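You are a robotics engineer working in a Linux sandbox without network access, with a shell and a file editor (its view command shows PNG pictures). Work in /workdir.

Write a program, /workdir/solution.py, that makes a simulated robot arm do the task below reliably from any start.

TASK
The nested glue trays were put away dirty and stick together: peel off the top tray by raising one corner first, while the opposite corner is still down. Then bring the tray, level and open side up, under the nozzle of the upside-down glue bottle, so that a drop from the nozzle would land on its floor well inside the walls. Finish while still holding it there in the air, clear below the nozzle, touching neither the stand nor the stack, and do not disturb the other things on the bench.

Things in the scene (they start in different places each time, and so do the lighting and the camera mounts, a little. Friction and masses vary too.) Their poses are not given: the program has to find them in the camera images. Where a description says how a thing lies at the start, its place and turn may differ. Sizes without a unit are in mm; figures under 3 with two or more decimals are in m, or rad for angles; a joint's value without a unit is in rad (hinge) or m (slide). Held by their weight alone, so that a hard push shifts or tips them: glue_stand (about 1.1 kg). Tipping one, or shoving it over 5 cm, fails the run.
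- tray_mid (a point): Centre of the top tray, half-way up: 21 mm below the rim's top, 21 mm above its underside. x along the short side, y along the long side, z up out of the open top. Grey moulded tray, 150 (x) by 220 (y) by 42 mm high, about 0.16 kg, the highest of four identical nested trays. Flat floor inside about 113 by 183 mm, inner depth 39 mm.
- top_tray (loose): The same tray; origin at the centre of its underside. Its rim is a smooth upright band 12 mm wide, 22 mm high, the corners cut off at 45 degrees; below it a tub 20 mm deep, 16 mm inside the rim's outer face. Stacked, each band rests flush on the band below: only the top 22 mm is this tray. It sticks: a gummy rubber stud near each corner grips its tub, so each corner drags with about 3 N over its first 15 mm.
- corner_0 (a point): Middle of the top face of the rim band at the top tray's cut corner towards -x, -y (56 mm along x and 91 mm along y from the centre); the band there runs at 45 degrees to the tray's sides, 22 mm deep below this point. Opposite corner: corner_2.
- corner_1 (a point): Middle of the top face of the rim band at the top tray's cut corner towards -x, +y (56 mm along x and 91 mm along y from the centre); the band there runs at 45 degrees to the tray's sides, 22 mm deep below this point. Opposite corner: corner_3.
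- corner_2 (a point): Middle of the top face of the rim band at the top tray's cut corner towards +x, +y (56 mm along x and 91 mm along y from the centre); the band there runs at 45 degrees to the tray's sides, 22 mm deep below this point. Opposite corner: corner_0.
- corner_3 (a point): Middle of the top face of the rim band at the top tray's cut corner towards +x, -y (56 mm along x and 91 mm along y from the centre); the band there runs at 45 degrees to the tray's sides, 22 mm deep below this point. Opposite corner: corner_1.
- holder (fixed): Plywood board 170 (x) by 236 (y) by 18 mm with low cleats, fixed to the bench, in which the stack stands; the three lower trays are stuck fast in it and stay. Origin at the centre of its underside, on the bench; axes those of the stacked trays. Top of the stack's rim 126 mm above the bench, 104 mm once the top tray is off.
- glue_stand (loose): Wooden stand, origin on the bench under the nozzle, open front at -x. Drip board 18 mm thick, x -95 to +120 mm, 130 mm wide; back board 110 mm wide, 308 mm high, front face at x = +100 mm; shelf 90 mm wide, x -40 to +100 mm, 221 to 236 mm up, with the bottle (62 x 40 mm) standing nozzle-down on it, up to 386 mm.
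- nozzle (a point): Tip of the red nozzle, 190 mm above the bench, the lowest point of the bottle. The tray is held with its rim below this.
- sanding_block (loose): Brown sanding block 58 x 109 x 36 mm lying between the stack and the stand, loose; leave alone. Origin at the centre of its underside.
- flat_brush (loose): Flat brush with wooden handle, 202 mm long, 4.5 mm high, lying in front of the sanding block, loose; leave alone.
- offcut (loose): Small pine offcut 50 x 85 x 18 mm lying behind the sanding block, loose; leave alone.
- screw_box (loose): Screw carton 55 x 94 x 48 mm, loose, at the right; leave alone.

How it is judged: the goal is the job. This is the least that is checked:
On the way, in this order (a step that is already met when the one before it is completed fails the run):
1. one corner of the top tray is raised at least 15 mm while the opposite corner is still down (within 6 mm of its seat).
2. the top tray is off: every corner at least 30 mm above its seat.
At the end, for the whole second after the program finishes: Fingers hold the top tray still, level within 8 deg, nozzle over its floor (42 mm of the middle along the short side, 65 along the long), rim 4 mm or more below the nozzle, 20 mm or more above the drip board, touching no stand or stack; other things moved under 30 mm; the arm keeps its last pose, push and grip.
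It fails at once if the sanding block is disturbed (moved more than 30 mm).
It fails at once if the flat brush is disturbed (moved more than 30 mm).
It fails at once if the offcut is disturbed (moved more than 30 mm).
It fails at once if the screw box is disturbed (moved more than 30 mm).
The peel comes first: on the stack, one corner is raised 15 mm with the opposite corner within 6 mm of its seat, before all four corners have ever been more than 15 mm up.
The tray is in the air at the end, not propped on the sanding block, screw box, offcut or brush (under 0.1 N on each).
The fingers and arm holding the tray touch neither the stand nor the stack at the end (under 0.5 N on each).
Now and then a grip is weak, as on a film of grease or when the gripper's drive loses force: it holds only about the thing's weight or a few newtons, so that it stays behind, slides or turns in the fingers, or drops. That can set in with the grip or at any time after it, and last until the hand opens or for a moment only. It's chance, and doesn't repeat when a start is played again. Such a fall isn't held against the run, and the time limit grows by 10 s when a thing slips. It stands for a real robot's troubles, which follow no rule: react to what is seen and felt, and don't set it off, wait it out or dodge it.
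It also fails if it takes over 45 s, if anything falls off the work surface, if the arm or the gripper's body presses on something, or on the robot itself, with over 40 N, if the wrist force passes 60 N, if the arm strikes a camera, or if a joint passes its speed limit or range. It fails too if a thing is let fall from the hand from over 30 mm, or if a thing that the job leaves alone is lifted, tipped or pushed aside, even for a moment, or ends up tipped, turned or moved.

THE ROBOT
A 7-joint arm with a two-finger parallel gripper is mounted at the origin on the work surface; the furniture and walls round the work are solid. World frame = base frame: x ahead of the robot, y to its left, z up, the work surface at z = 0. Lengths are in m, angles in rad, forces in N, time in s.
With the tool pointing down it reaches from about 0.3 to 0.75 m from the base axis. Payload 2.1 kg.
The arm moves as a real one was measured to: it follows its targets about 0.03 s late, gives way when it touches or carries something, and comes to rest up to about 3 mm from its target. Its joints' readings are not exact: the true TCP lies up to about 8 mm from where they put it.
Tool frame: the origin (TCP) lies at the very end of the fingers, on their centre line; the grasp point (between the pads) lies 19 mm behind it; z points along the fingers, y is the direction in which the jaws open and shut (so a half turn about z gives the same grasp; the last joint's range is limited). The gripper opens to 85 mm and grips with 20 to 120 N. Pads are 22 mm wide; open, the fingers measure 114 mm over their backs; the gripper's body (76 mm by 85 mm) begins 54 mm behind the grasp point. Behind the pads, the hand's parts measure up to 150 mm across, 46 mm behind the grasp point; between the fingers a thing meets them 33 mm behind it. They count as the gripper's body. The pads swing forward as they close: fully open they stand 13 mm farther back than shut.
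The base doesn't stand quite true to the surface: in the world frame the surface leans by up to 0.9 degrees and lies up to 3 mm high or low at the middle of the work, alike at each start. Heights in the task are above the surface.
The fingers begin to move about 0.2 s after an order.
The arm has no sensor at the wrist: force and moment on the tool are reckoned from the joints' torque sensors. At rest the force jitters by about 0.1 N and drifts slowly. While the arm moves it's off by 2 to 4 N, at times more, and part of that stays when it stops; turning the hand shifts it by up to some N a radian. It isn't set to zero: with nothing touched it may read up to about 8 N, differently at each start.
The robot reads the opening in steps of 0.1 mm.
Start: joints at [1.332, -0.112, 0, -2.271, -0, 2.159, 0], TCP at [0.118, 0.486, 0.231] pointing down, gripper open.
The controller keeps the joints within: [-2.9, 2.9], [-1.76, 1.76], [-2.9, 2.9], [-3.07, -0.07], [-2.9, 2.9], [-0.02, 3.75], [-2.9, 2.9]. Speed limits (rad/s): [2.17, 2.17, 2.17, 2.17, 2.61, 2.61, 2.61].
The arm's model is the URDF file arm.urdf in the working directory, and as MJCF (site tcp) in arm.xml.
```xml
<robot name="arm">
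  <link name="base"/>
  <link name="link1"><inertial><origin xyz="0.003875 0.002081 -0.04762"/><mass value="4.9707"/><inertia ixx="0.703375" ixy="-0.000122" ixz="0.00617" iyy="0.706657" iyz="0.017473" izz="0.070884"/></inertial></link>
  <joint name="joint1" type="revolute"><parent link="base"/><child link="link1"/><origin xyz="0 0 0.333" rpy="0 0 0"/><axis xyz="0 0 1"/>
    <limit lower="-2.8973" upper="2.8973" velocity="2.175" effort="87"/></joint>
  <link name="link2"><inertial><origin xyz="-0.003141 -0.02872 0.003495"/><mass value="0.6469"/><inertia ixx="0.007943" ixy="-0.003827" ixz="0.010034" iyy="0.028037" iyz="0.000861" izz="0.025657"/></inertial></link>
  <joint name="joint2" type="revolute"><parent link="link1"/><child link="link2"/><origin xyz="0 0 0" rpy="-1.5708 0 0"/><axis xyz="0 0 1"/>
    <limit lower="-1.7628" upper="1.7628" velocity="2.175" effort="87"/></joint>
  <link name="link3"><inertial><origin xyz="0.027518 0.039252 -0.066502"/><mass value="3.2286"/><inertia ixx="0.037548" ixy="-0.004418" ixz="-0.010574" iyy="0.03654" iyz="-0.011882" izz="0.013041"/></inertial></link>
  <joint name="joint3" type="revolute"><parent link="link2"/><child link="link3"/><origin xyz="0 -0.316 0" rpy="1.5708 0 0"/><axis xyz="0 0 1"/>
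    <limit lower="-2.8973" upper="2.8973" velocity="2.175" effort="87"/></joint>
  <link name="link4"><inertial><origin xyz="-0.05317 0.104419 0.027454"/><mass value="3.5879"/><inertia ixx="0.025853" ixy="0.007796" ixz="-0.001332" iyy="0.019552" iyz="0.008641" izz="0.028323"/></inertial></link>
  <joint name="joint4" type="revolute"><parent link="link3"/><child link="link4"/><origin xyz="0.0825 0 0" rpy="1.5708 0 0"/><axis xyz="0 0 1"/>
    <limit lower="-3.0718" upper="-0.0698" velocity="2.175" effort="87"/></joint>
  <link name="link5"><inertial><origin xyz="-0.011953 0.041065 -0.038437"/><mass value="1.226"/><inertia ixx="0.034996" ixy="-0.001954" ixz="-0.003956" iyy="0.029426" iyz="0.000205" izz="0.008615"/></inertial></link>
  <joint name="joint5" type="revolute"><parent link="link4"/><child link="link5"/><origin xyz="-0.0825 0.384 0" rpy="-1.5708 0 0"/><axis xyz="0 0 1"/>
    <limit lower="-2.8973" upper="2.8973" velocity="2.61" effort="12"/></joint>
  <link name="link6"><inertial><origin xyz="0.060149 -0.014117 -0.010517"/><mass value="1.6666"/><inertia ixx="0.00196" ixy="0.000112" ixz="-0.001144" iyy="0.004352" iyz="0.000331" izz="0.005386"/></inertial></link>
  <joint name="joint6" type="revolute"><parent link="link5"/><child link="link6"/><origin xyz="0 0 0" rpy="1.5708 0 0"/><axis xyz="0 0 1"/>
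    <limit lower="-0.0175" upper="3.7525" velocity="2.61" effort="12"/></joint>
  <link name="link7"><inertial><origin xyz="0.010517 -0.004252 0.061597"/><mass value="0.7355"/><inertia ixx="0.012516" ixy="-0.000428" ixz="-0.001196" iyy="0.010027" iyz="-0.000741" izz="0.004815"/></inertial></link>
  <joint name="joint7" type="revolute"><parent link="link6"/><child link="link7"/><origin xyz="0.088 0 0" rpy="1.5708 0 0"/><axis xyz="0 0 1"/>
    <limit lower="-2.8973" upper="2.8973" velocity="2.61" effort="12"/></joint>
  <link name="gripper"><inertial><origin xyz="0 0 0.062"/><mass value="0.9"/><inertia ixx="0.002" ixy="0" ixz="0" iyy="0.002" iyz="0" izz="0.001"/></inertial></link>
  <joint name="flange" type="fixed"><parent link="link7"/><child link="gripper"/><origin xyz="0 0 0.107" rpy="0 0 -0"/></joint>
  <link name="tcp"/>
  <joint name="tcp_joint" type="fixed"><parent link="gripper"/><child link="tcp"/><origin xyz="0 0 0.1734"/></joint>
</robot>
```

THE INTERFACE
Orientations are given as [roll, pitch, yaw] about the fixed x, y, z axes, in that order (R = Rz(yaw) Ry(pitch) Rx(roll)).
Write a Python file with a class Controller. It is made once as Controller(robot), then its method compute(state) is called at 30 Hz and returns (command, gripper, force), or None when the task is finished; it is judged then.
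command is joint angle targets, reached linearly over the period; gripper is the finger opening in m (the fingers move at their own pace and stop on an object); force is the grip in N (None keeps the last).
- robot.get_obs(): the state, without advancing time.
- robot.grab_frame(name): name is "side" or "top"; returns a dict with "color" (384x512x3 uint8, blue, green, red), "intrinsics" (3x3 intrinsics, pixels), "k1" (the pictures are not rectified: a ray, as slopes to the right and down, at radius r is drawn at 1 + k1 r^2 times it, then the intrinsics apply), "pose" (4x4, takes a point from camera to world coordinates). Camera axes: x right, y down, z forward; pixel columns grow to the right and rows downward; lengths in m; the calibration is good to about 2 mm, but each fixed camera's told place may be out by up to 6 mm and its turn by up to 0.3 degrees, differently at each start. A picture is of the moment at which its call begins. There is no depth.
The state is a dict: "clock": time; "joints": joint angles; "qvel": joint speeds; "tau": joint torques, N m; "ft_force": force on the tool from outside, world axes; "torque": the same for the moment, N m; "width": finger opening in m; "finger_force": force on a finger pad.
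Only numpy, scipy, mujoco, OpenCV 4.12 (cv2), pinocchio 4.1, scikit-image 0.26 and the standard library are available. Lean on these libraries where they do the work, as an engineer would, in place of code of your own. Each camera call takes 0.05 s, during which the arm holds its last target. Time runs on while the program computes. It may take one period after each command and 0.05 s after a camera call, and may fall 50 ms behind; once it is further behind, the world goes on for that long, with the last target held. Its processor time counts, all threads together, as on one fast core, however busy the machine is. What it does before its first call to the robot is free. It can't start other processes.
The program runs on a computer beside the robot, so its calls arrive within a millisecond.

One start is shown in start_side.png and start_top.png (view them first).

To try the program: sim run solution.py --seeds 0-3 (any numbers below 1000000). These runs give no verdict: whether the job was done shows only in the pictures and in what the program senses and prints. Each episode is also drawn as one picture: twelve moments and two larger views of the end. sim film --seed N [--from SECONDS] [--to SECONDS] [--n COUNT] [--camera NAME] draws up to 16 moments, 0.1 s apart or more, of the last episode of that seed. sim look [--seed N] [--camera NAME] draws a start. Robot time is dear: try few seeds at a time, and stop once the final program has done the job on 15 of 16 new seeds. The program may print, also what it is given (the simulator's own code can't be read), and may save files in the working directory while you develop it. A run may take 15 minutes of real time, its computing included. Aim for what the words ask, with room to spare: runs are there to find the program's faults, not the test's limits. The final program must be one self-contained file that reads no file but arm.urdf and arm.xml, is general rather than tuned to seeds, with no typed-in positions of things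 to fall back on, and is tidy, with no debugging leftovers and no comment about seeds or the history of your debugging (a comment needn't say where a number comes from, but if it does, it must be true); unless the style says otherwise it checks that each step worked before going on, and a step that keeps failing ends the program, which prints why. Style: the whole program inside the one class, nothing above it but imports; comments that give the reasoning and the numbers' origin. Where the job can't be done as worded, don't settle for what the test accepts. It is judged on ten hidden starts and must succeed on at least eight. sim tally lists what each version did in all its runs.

```bash
cd /workdir; ls -la; cat arm.xml; sim --help; nproc
```

View /workdir/start_side.png

View /workdir/start_top.png

```text
total 580
drwxr-xr-x  3 agent agent   4096 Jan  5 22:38 .
drwxr-xr-x 23 root  root    4096 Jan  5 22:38 ..
-rw-r--r--  1 agent agent   3563 Jan  1  1970 arm.urdf
-rw-r--r--  1 agent agent   2533 Jan  1  1970 arm.xml
drwxr-xr-x  2 agent agent   4096 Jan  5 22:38 pics
-rw-r--r--  1 agent agent 321468 Jan  1  1970 start_side.png
-rw-r--r--  1 agent agent 249053 Jan  1  1970 start_top.png
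<mujoco model="arm">
  <compiler angle="radian" eulerseq="XYZ"/>
  <worldbody>
    <body name="link1" pos="0 0 0.333" euler="0 0 0">
      <joint name="joint1" axis="0 0 1" range="-2.8973 2.8973" armature="0.123"/>
      <inertial pos="0.003875 0.002081 -0.04762" mass="4.9707" fullinertia="0.703375 0.706657 0.070884 -0.000122 0.00617 0.017473"/>
      <body name="link2" pos="0 0 0" euler="-1.5708 0 0">
        <joint name="joint2" axis="0 0 1" range="-1.7628 1.7628" armature="0.0255"/>
        <inertial pos="-0.003141 -0.02872 0.003495" mass="0.6469" fullinertia="0.007943 0.028037 0.025657 -0.003827 0.010034 0.000861"/>
        <body name="link3" pos="0 -0.316 0" euler="1.5708 0 0">
          <joint name="joint3" axis="0 0 1" range="-2.8973 2.8973" armature="0.111"/>
          <inertial pos="0.027518 0.039252 -0.066502" mass="3.2286" fullinertia="0.037548 0.03654 0.013041 -0.004418 -0.010574 -0.011882"/>
          <body name="link4" pos="0.0825 0 0" euler="1.5708 0 0">
            <joint name="joint4" axis="0 0 1" range="-3.0718 -0.0698" armature="0.152"/>
            <inertial pos="-0.05317 0.104419 0.027454" mass="3.5879" fullinertia="0.025853 0.019552 0.028323 0.007796 -0.001332 0.008641"/>
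            <body name="link5" pos="-0.0825 0.384 0" euler="-1.5708 0 0">
              <joint name="joint5" axis="0 0 1" range="-2.8973 2.8973" armature="0.0913"/>
              <inertial pos="-0.011953 0.041065 -0.038437" mass="1.226" fullinertia="0.034996 0.029426 0.008615 -0.001954 -0.003956 0.000205"/>
              <body name="link6" pos="0 0 0" euler="1.5708 0 0">
                <joint name="joint6" axis="0 0 1" range="-0.0175 3.7525" armature="0.111"/>
                <inertial pos="0.060149 -0.014117 -0.010517" mass="1.6666" fullinertia="0.00196 0.004352 0.005386 0.000112 -0.001144 0.000331"/>
                <body name="link7" pos="0.088 0 0" euler="1.5708 0 0">
                  <joint name="joint7" axis="0 0 1" range="-2.8973 2.8973" armature="0.0353"/>
                  <inertial pos="0.010517 -0.004252 0.061597" mass="0.7355" fullinertia="0.012516 0.010027 0.004815 -0.000428 -0.001196 -0.000741"/>
                  <body name="gripper" pos="0 0 0.107" euler="0 0 -0">
                    <inertial pos="0 0 0.062" mass="0.9" diaginertia="0.002 0.002 0.001"/>
                    <site name="tcp" pos="0 0 0.1734"/>
                  </body>
                </body>
              </body>
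            </body>
          </body>
        </body>
      </body>
    </body>
  </worldbody>
</mujoco>usage: sim [-h] {run,look,film,tally} ...

positional arguments:
  {run,look,film,tally}

options:
  -h, --help            show this help message and exit
4
```

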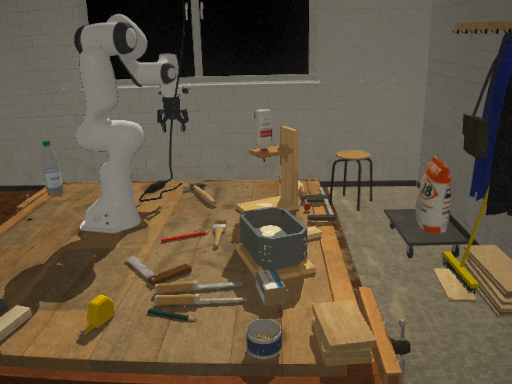

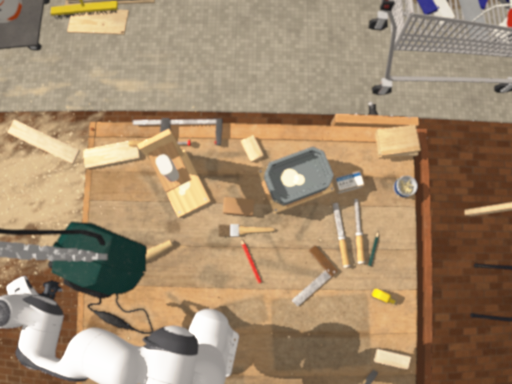

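```bash
cd /workdir; for c in run look film tally; do sim $c --help; done; ls pics; mkdir -p d
cat > grab.py <<'E'
import numpy as np, pickle, glob, time, os
class Controller:
    def __init__(s, robot):
        s.r=robot
    def compute(s, st):
        f={n:s.r.grab_frame(n) for n in("side","top")}
        f2={n:s.r.grab_frame(n) for n in("side","top")}
        import hashlib
        h=hashlib.md5(f['top']['pose'].tobytes()).hexdigest()[:6]
        pickle.dump((f,f2,st),open(f"d/{h}.pkl","wb"))
        np.set_printoptions(precision=4,suppress=True)
        print("ID",h)
        for n in f: print(n,{k:v for k,v in f[n].items() if k!='color'})
        print(st)
        return None
E
time sim run grab.py --seeds 0-1
```

```text
usage: sim run [-h] [--seeds SEEDS] [--film] program

positional arguments:
  program

options:
  -h, --help     show this help message and exit
  --seeds SEEDS
  --film
usage: sim look [-h] [--seed SEED] [--camera CAMERA]

options:
  -h, --help       show this help message and exit
  --seed SEED
  --camera CAMERA
usage: sim film [-h] [--seed SEED] [--from START] [--to STOP] [--n N]
                [--camera CAMERA]

options:
  -h, --help       show this help message and exit
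  --seed SEED
  --from START
  --to STOP
  --n N
  --camera CAMERA
usage: sim tally [-h] [program]

positional arguments:
  program

options:
  -h, --help  show this help message and exit
seed 0: ran (1.5 s)
  peaks (forces smoothed over 0.04 s; joint_speed as a share of its limit): {'wrist_N': 0.03, 'joint_speed': 0.0}
  printed:
    ID 1dd1f2
    side {'intrinsics': array([[432.2831,   0.    , 255.7804],
           [  0.    , 432.2831, 194.5926],
           [  0.    ,   0.    ,   1.    ]]), 'k1': -0.11220072569483171, 'pose': array([[ 0.9991, -0.011 , -0.0419,  0.5672],
           [ 0.0351, -0.3623,  0.9314, -1.4494],
           [-0.0254, -0.932 , -0.3615,  0.6368],
           [ 0.    ,  0.    ,  0.    ,  1.    ]])}
    top {'intrinsics': array([[465.8532,   0.    , 257.0302],
           [  0.    , 465.8532, 191.7161],
           [  0.    ,   0.    ,   1.    ]]), 'k1': -0.18125475604382651, 'pose': array([[ 0.0026, -0.9888,  0.149 ,  0.2937],
           [-1.    , -0.0032, -0.0037, -0.1322],
           [ 0.0041, -0.149 , -0.9888,  1.6893],
           [ 0.    ,  0.    ,  0.    ,  1.    ]])}
    {'clock': 0.0, 'joints': array([ 1.332 , -0.1126,  0.    , -2.2731, -0.    ,  2.1587,  0.    ]), 'qvel': array([-0.0006, -0.0003, -0.0005, -0.0003,  0.0001,  0.0009,  0.0002]), 'tau': array([  0.796 , -27.6974,   0.6488,  23.7756,   0.9201,   2.3831,
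            -0.1862]), 'ft_force': array([ 2.1137,  2.0352, -3.2797]), 'torque': array([ 0.2802, -0.5003, -0.1305]), 'finger_force': 0.0, 'width': 0.08544500000000001}
seed 1: ran (1.5 s)
  peaks (forces smoothed over 0.04 s; joint_speed as a share of its limit): {'wrist_N': 0.03, 'joint_speed': 0.0}
  printed:
    ID 5ef321
    side {'intrinsics': array([[432.2831,   0.    , 255.7804],
           [  0.    , 432.2831, 194.5926],
           [  0.    ,   0.    ,   1.    ]]), 'k1': -0.11220072569483171, 'pose': array([[ 0.9986,  0.0065, -0.0533,  0.5849],
           [ 0.0516, -0.3912,  0.9188, -1.4444],
           [-0.0149, -0.9203, -0.391 ,  0.6599],
           [ 0.    ,  0.    ,  0.    ,  1.    ]])}
    top {'intrinsics': array([[465.8532,   0.    , 257.0302],
           [  0.    , 465.8532, 191.7161],
           [  0.    ,   0.    ,   1.    ]]), 'k1': -0.18125475604382651, 'pose': array([[-0.0191, -0.9915,  0.1286,  0.2935],
           [-0.9998,  0.0184, -0.0072, -0.1429],
           [ 0.0047, -0.1287, -0.9917,  1.6849],
           [ 0.    ,  0.    ,  0.    ,  1.    ]])}
    {'clock': 0.0, 'joints': array([ 1.332 , -0.1126,  0.    , -2.2731, -0.    ,  2.1587, -0.    ]), 'qvel': array([-0.0005, -0.0001,  0.0007,  0.0002,  0.0002,  0.0004,  0.0003]), 'tau': array([  0.2838, -26.6186,   0.1867,  24.7384,   0.5479,   3.3582,
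            -0.1806]), 'ft_force': array([-0.257 , -3.3857, -0.8847]), 'torque': array([-0.1527,  0.0389, -0.1217]), 'finger_force': 0.0, 'width': 0.08544500000000001}
2 run

real	0m4.747s
user	0m0.008s
sys	0m0.013s
```

```bash
cd /workdir; sim run grab.py --seeds 2-15 | grep -E "^seed|ID" | paste - - | awk '{print $2,$NF}' | tr -d : > ids; echo "0 1dd1f2
1 5ef321" >> ids; while read s h; do mv d/$h.pkl d/s$s.pkl; done < ids; ls d pics; sim look --seed 3; sim look --seed 3 --camera foo
cat > mont.py <<'E'
import pickle,cv2,numpy as np
T=[];S=[]
for s in range(16):
    f,f2,st=pickle.load(open(f'd/s{s}.pkl','rb'))
    T.append(cv2.resize(f['top']['color'][90:270,100:400],None,fx=1.66,fy=1.66,interpolation=cv2.INTER_CUBIC))
    S.append(cv2.resize(f['side']['color'][85:325,180:380],None,fx=2,fy=2,interpolation=cv2.INTER_CUBIC))
    print(np.std(f['top']['color'].astype(float)-f2['top']['color']),np.std(f['side']['color'].astype(float)-f2['side']['color']))
g=lambda L:np.vstack([np.hstack(L[i:i+4]) for i in range(0,16,4)])
cv2.imwrite('mt.png',g(T));cv2.imwrite('ms.png',g(S))
E
python3 mont.py
```

View /workdir/mt.png

View /workdir/ms.png

```text
d:
s0.pkl
s1.pkl
s10.pkl
s11.pkl
s12.pkl
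s13.pkl
s14.pkl
s15.pkl
s2.pkl
s3.pkl
s4.pkl
s5.pkl
s6.pkl
s7.pkl
s8.pkl
s9.pkl

pics:
picture: /workdir/pics/look_1.png
0.6612365779358773 3.0251358778993382
0.6644043948874746 3.0525771975500353
0.6591936839849966 2.9547531597455556
0.6541617801418058 3.099016434423863
0.6797952447635626 3.1972439964952426
0.6732890587927494 3.06332689415863
0.6871718443386957 3.1094580634815068
0.6991142587464838 3.0979352911172
0.6767665023921814 3.1148468789030677
0.6650765807724012 3.1057303096200886
0.6480919402802414 3.078821674093316
0.65495649620337 3.073385982514339
0.6647743318018902 3.018520268566399
0.6455171946377417 2.9576742955281037
0.6568412507719845 3.059729520968965
0.6544716432297956 3.1444640750000254
refused: cameras: side, top
```

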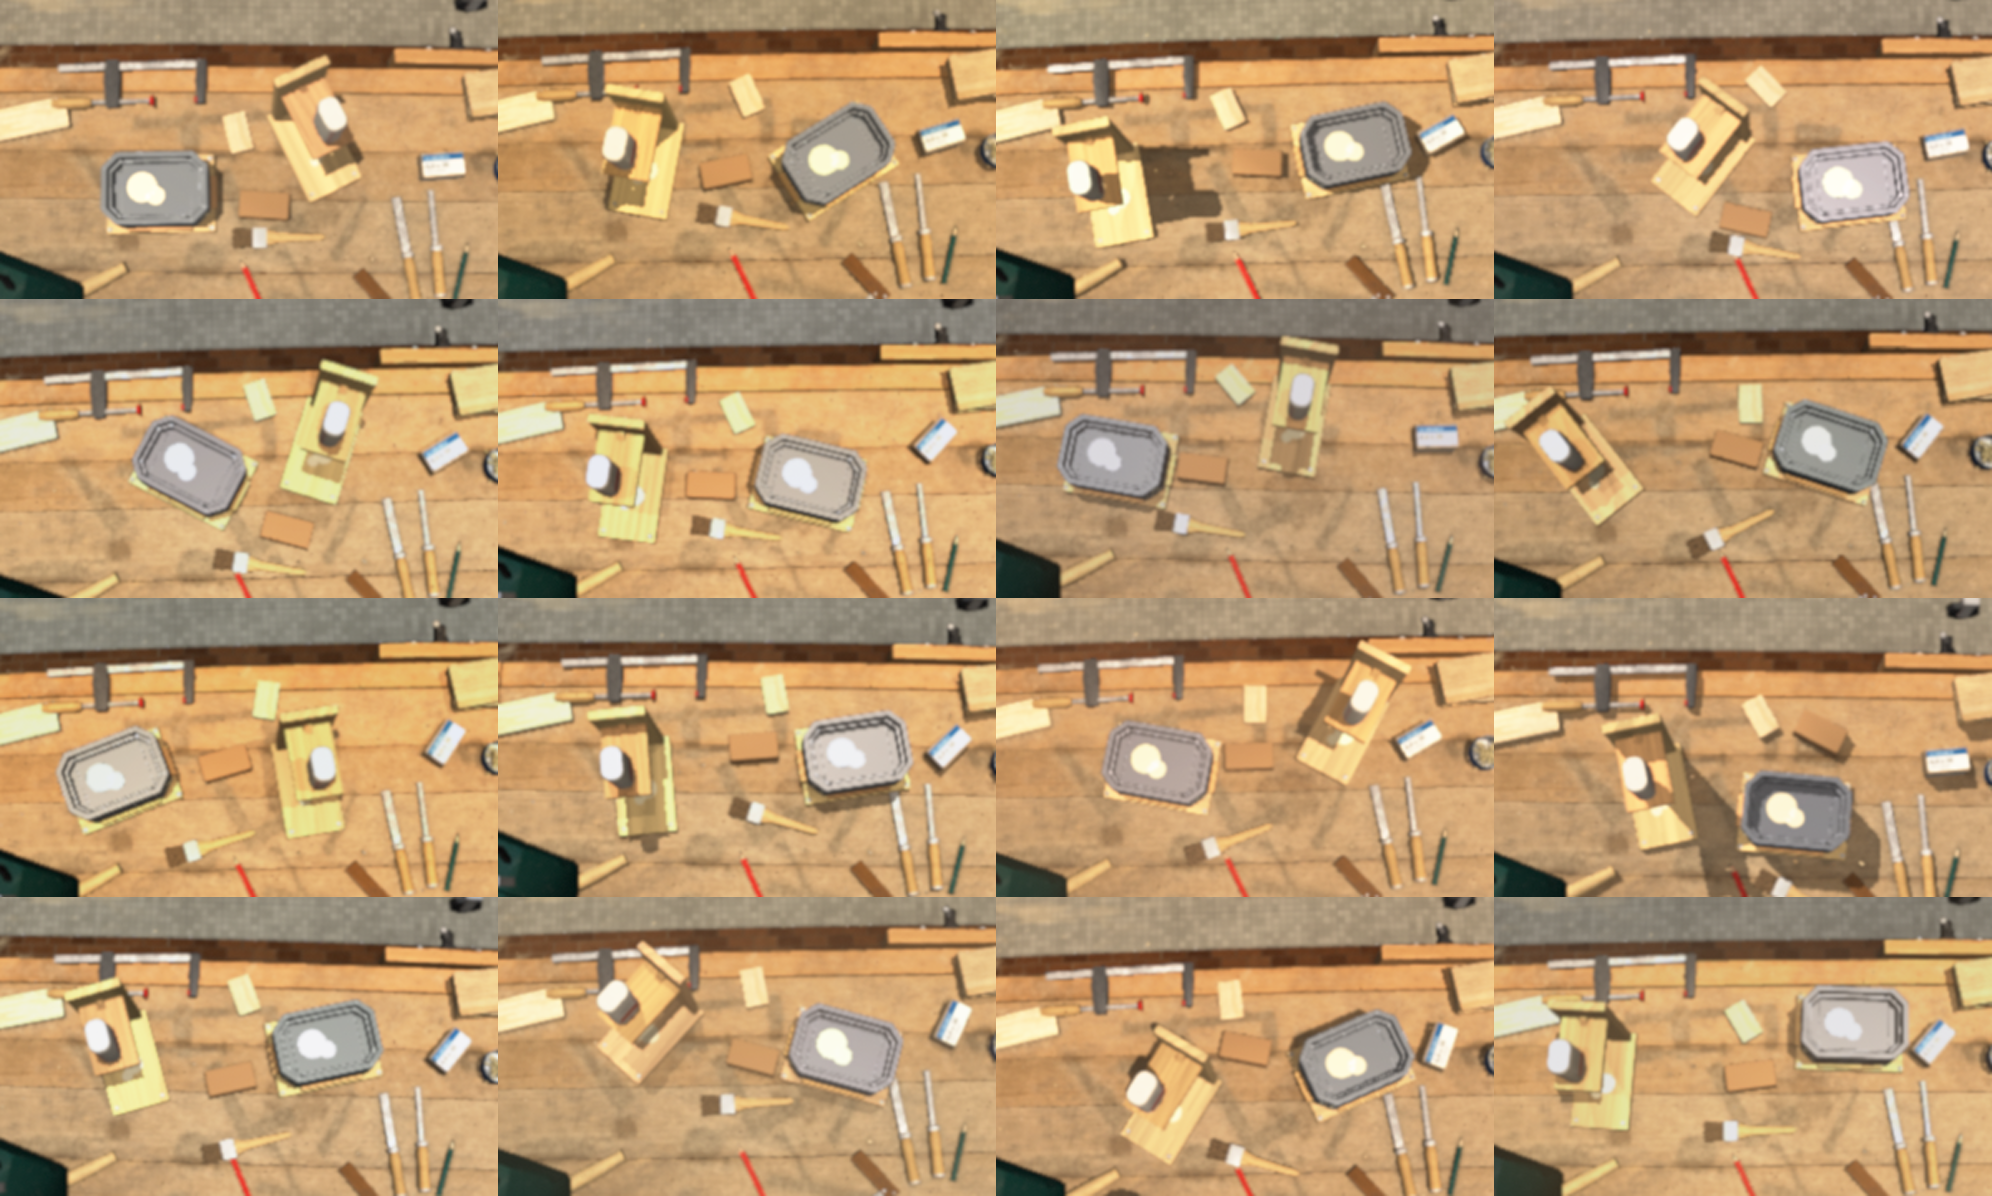

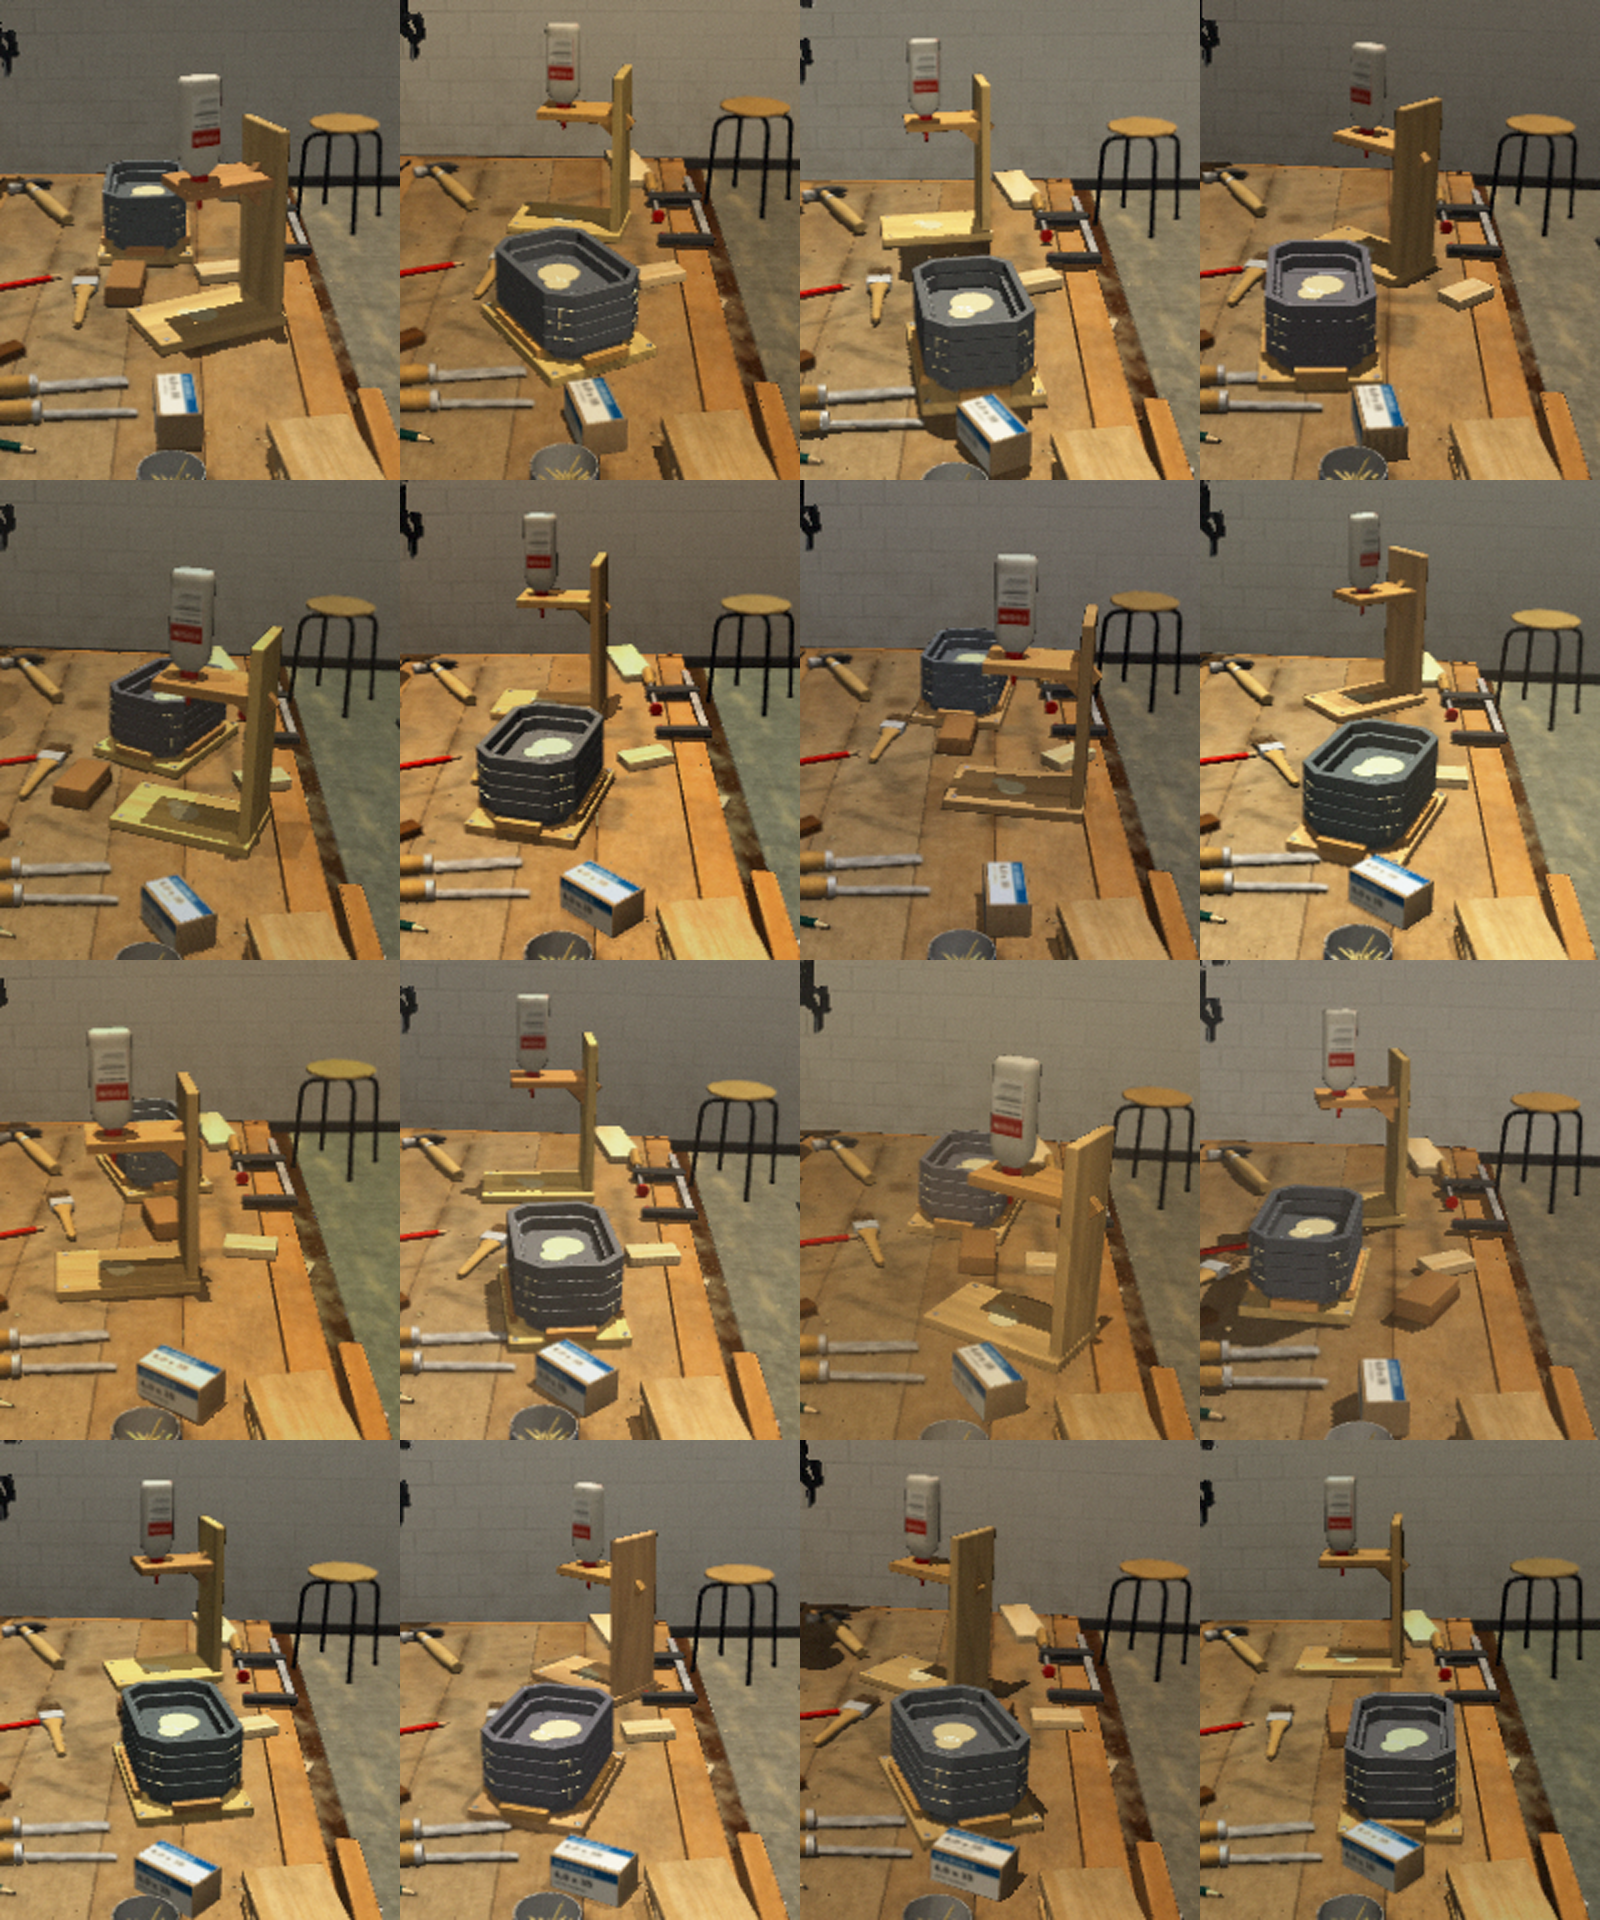

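```bash
cd /workdir; cat > z.py <<'E'
import pickle,cv2,numpy as np
L=lambda s:pickle.load(open(f'd/s{s}.pkl','rb'))[0]
R=lambda a:cv2.resize(a,(900,750),interpolation=cv2.INTER_CUBIC)
cv2.imwrite('z.png',np.vstack([np.hstack([R(L(7)['side']['color'][195:280,215:317]),R(L(7)['top']['color'][140:220,255:351])]),np.hstack([R(L(4)['side']['color'][120:285,185:383]),R(L(4)['top']['color'][120:220,240:360])])]))
E
python3 z.py
```

View /workdir/z.png

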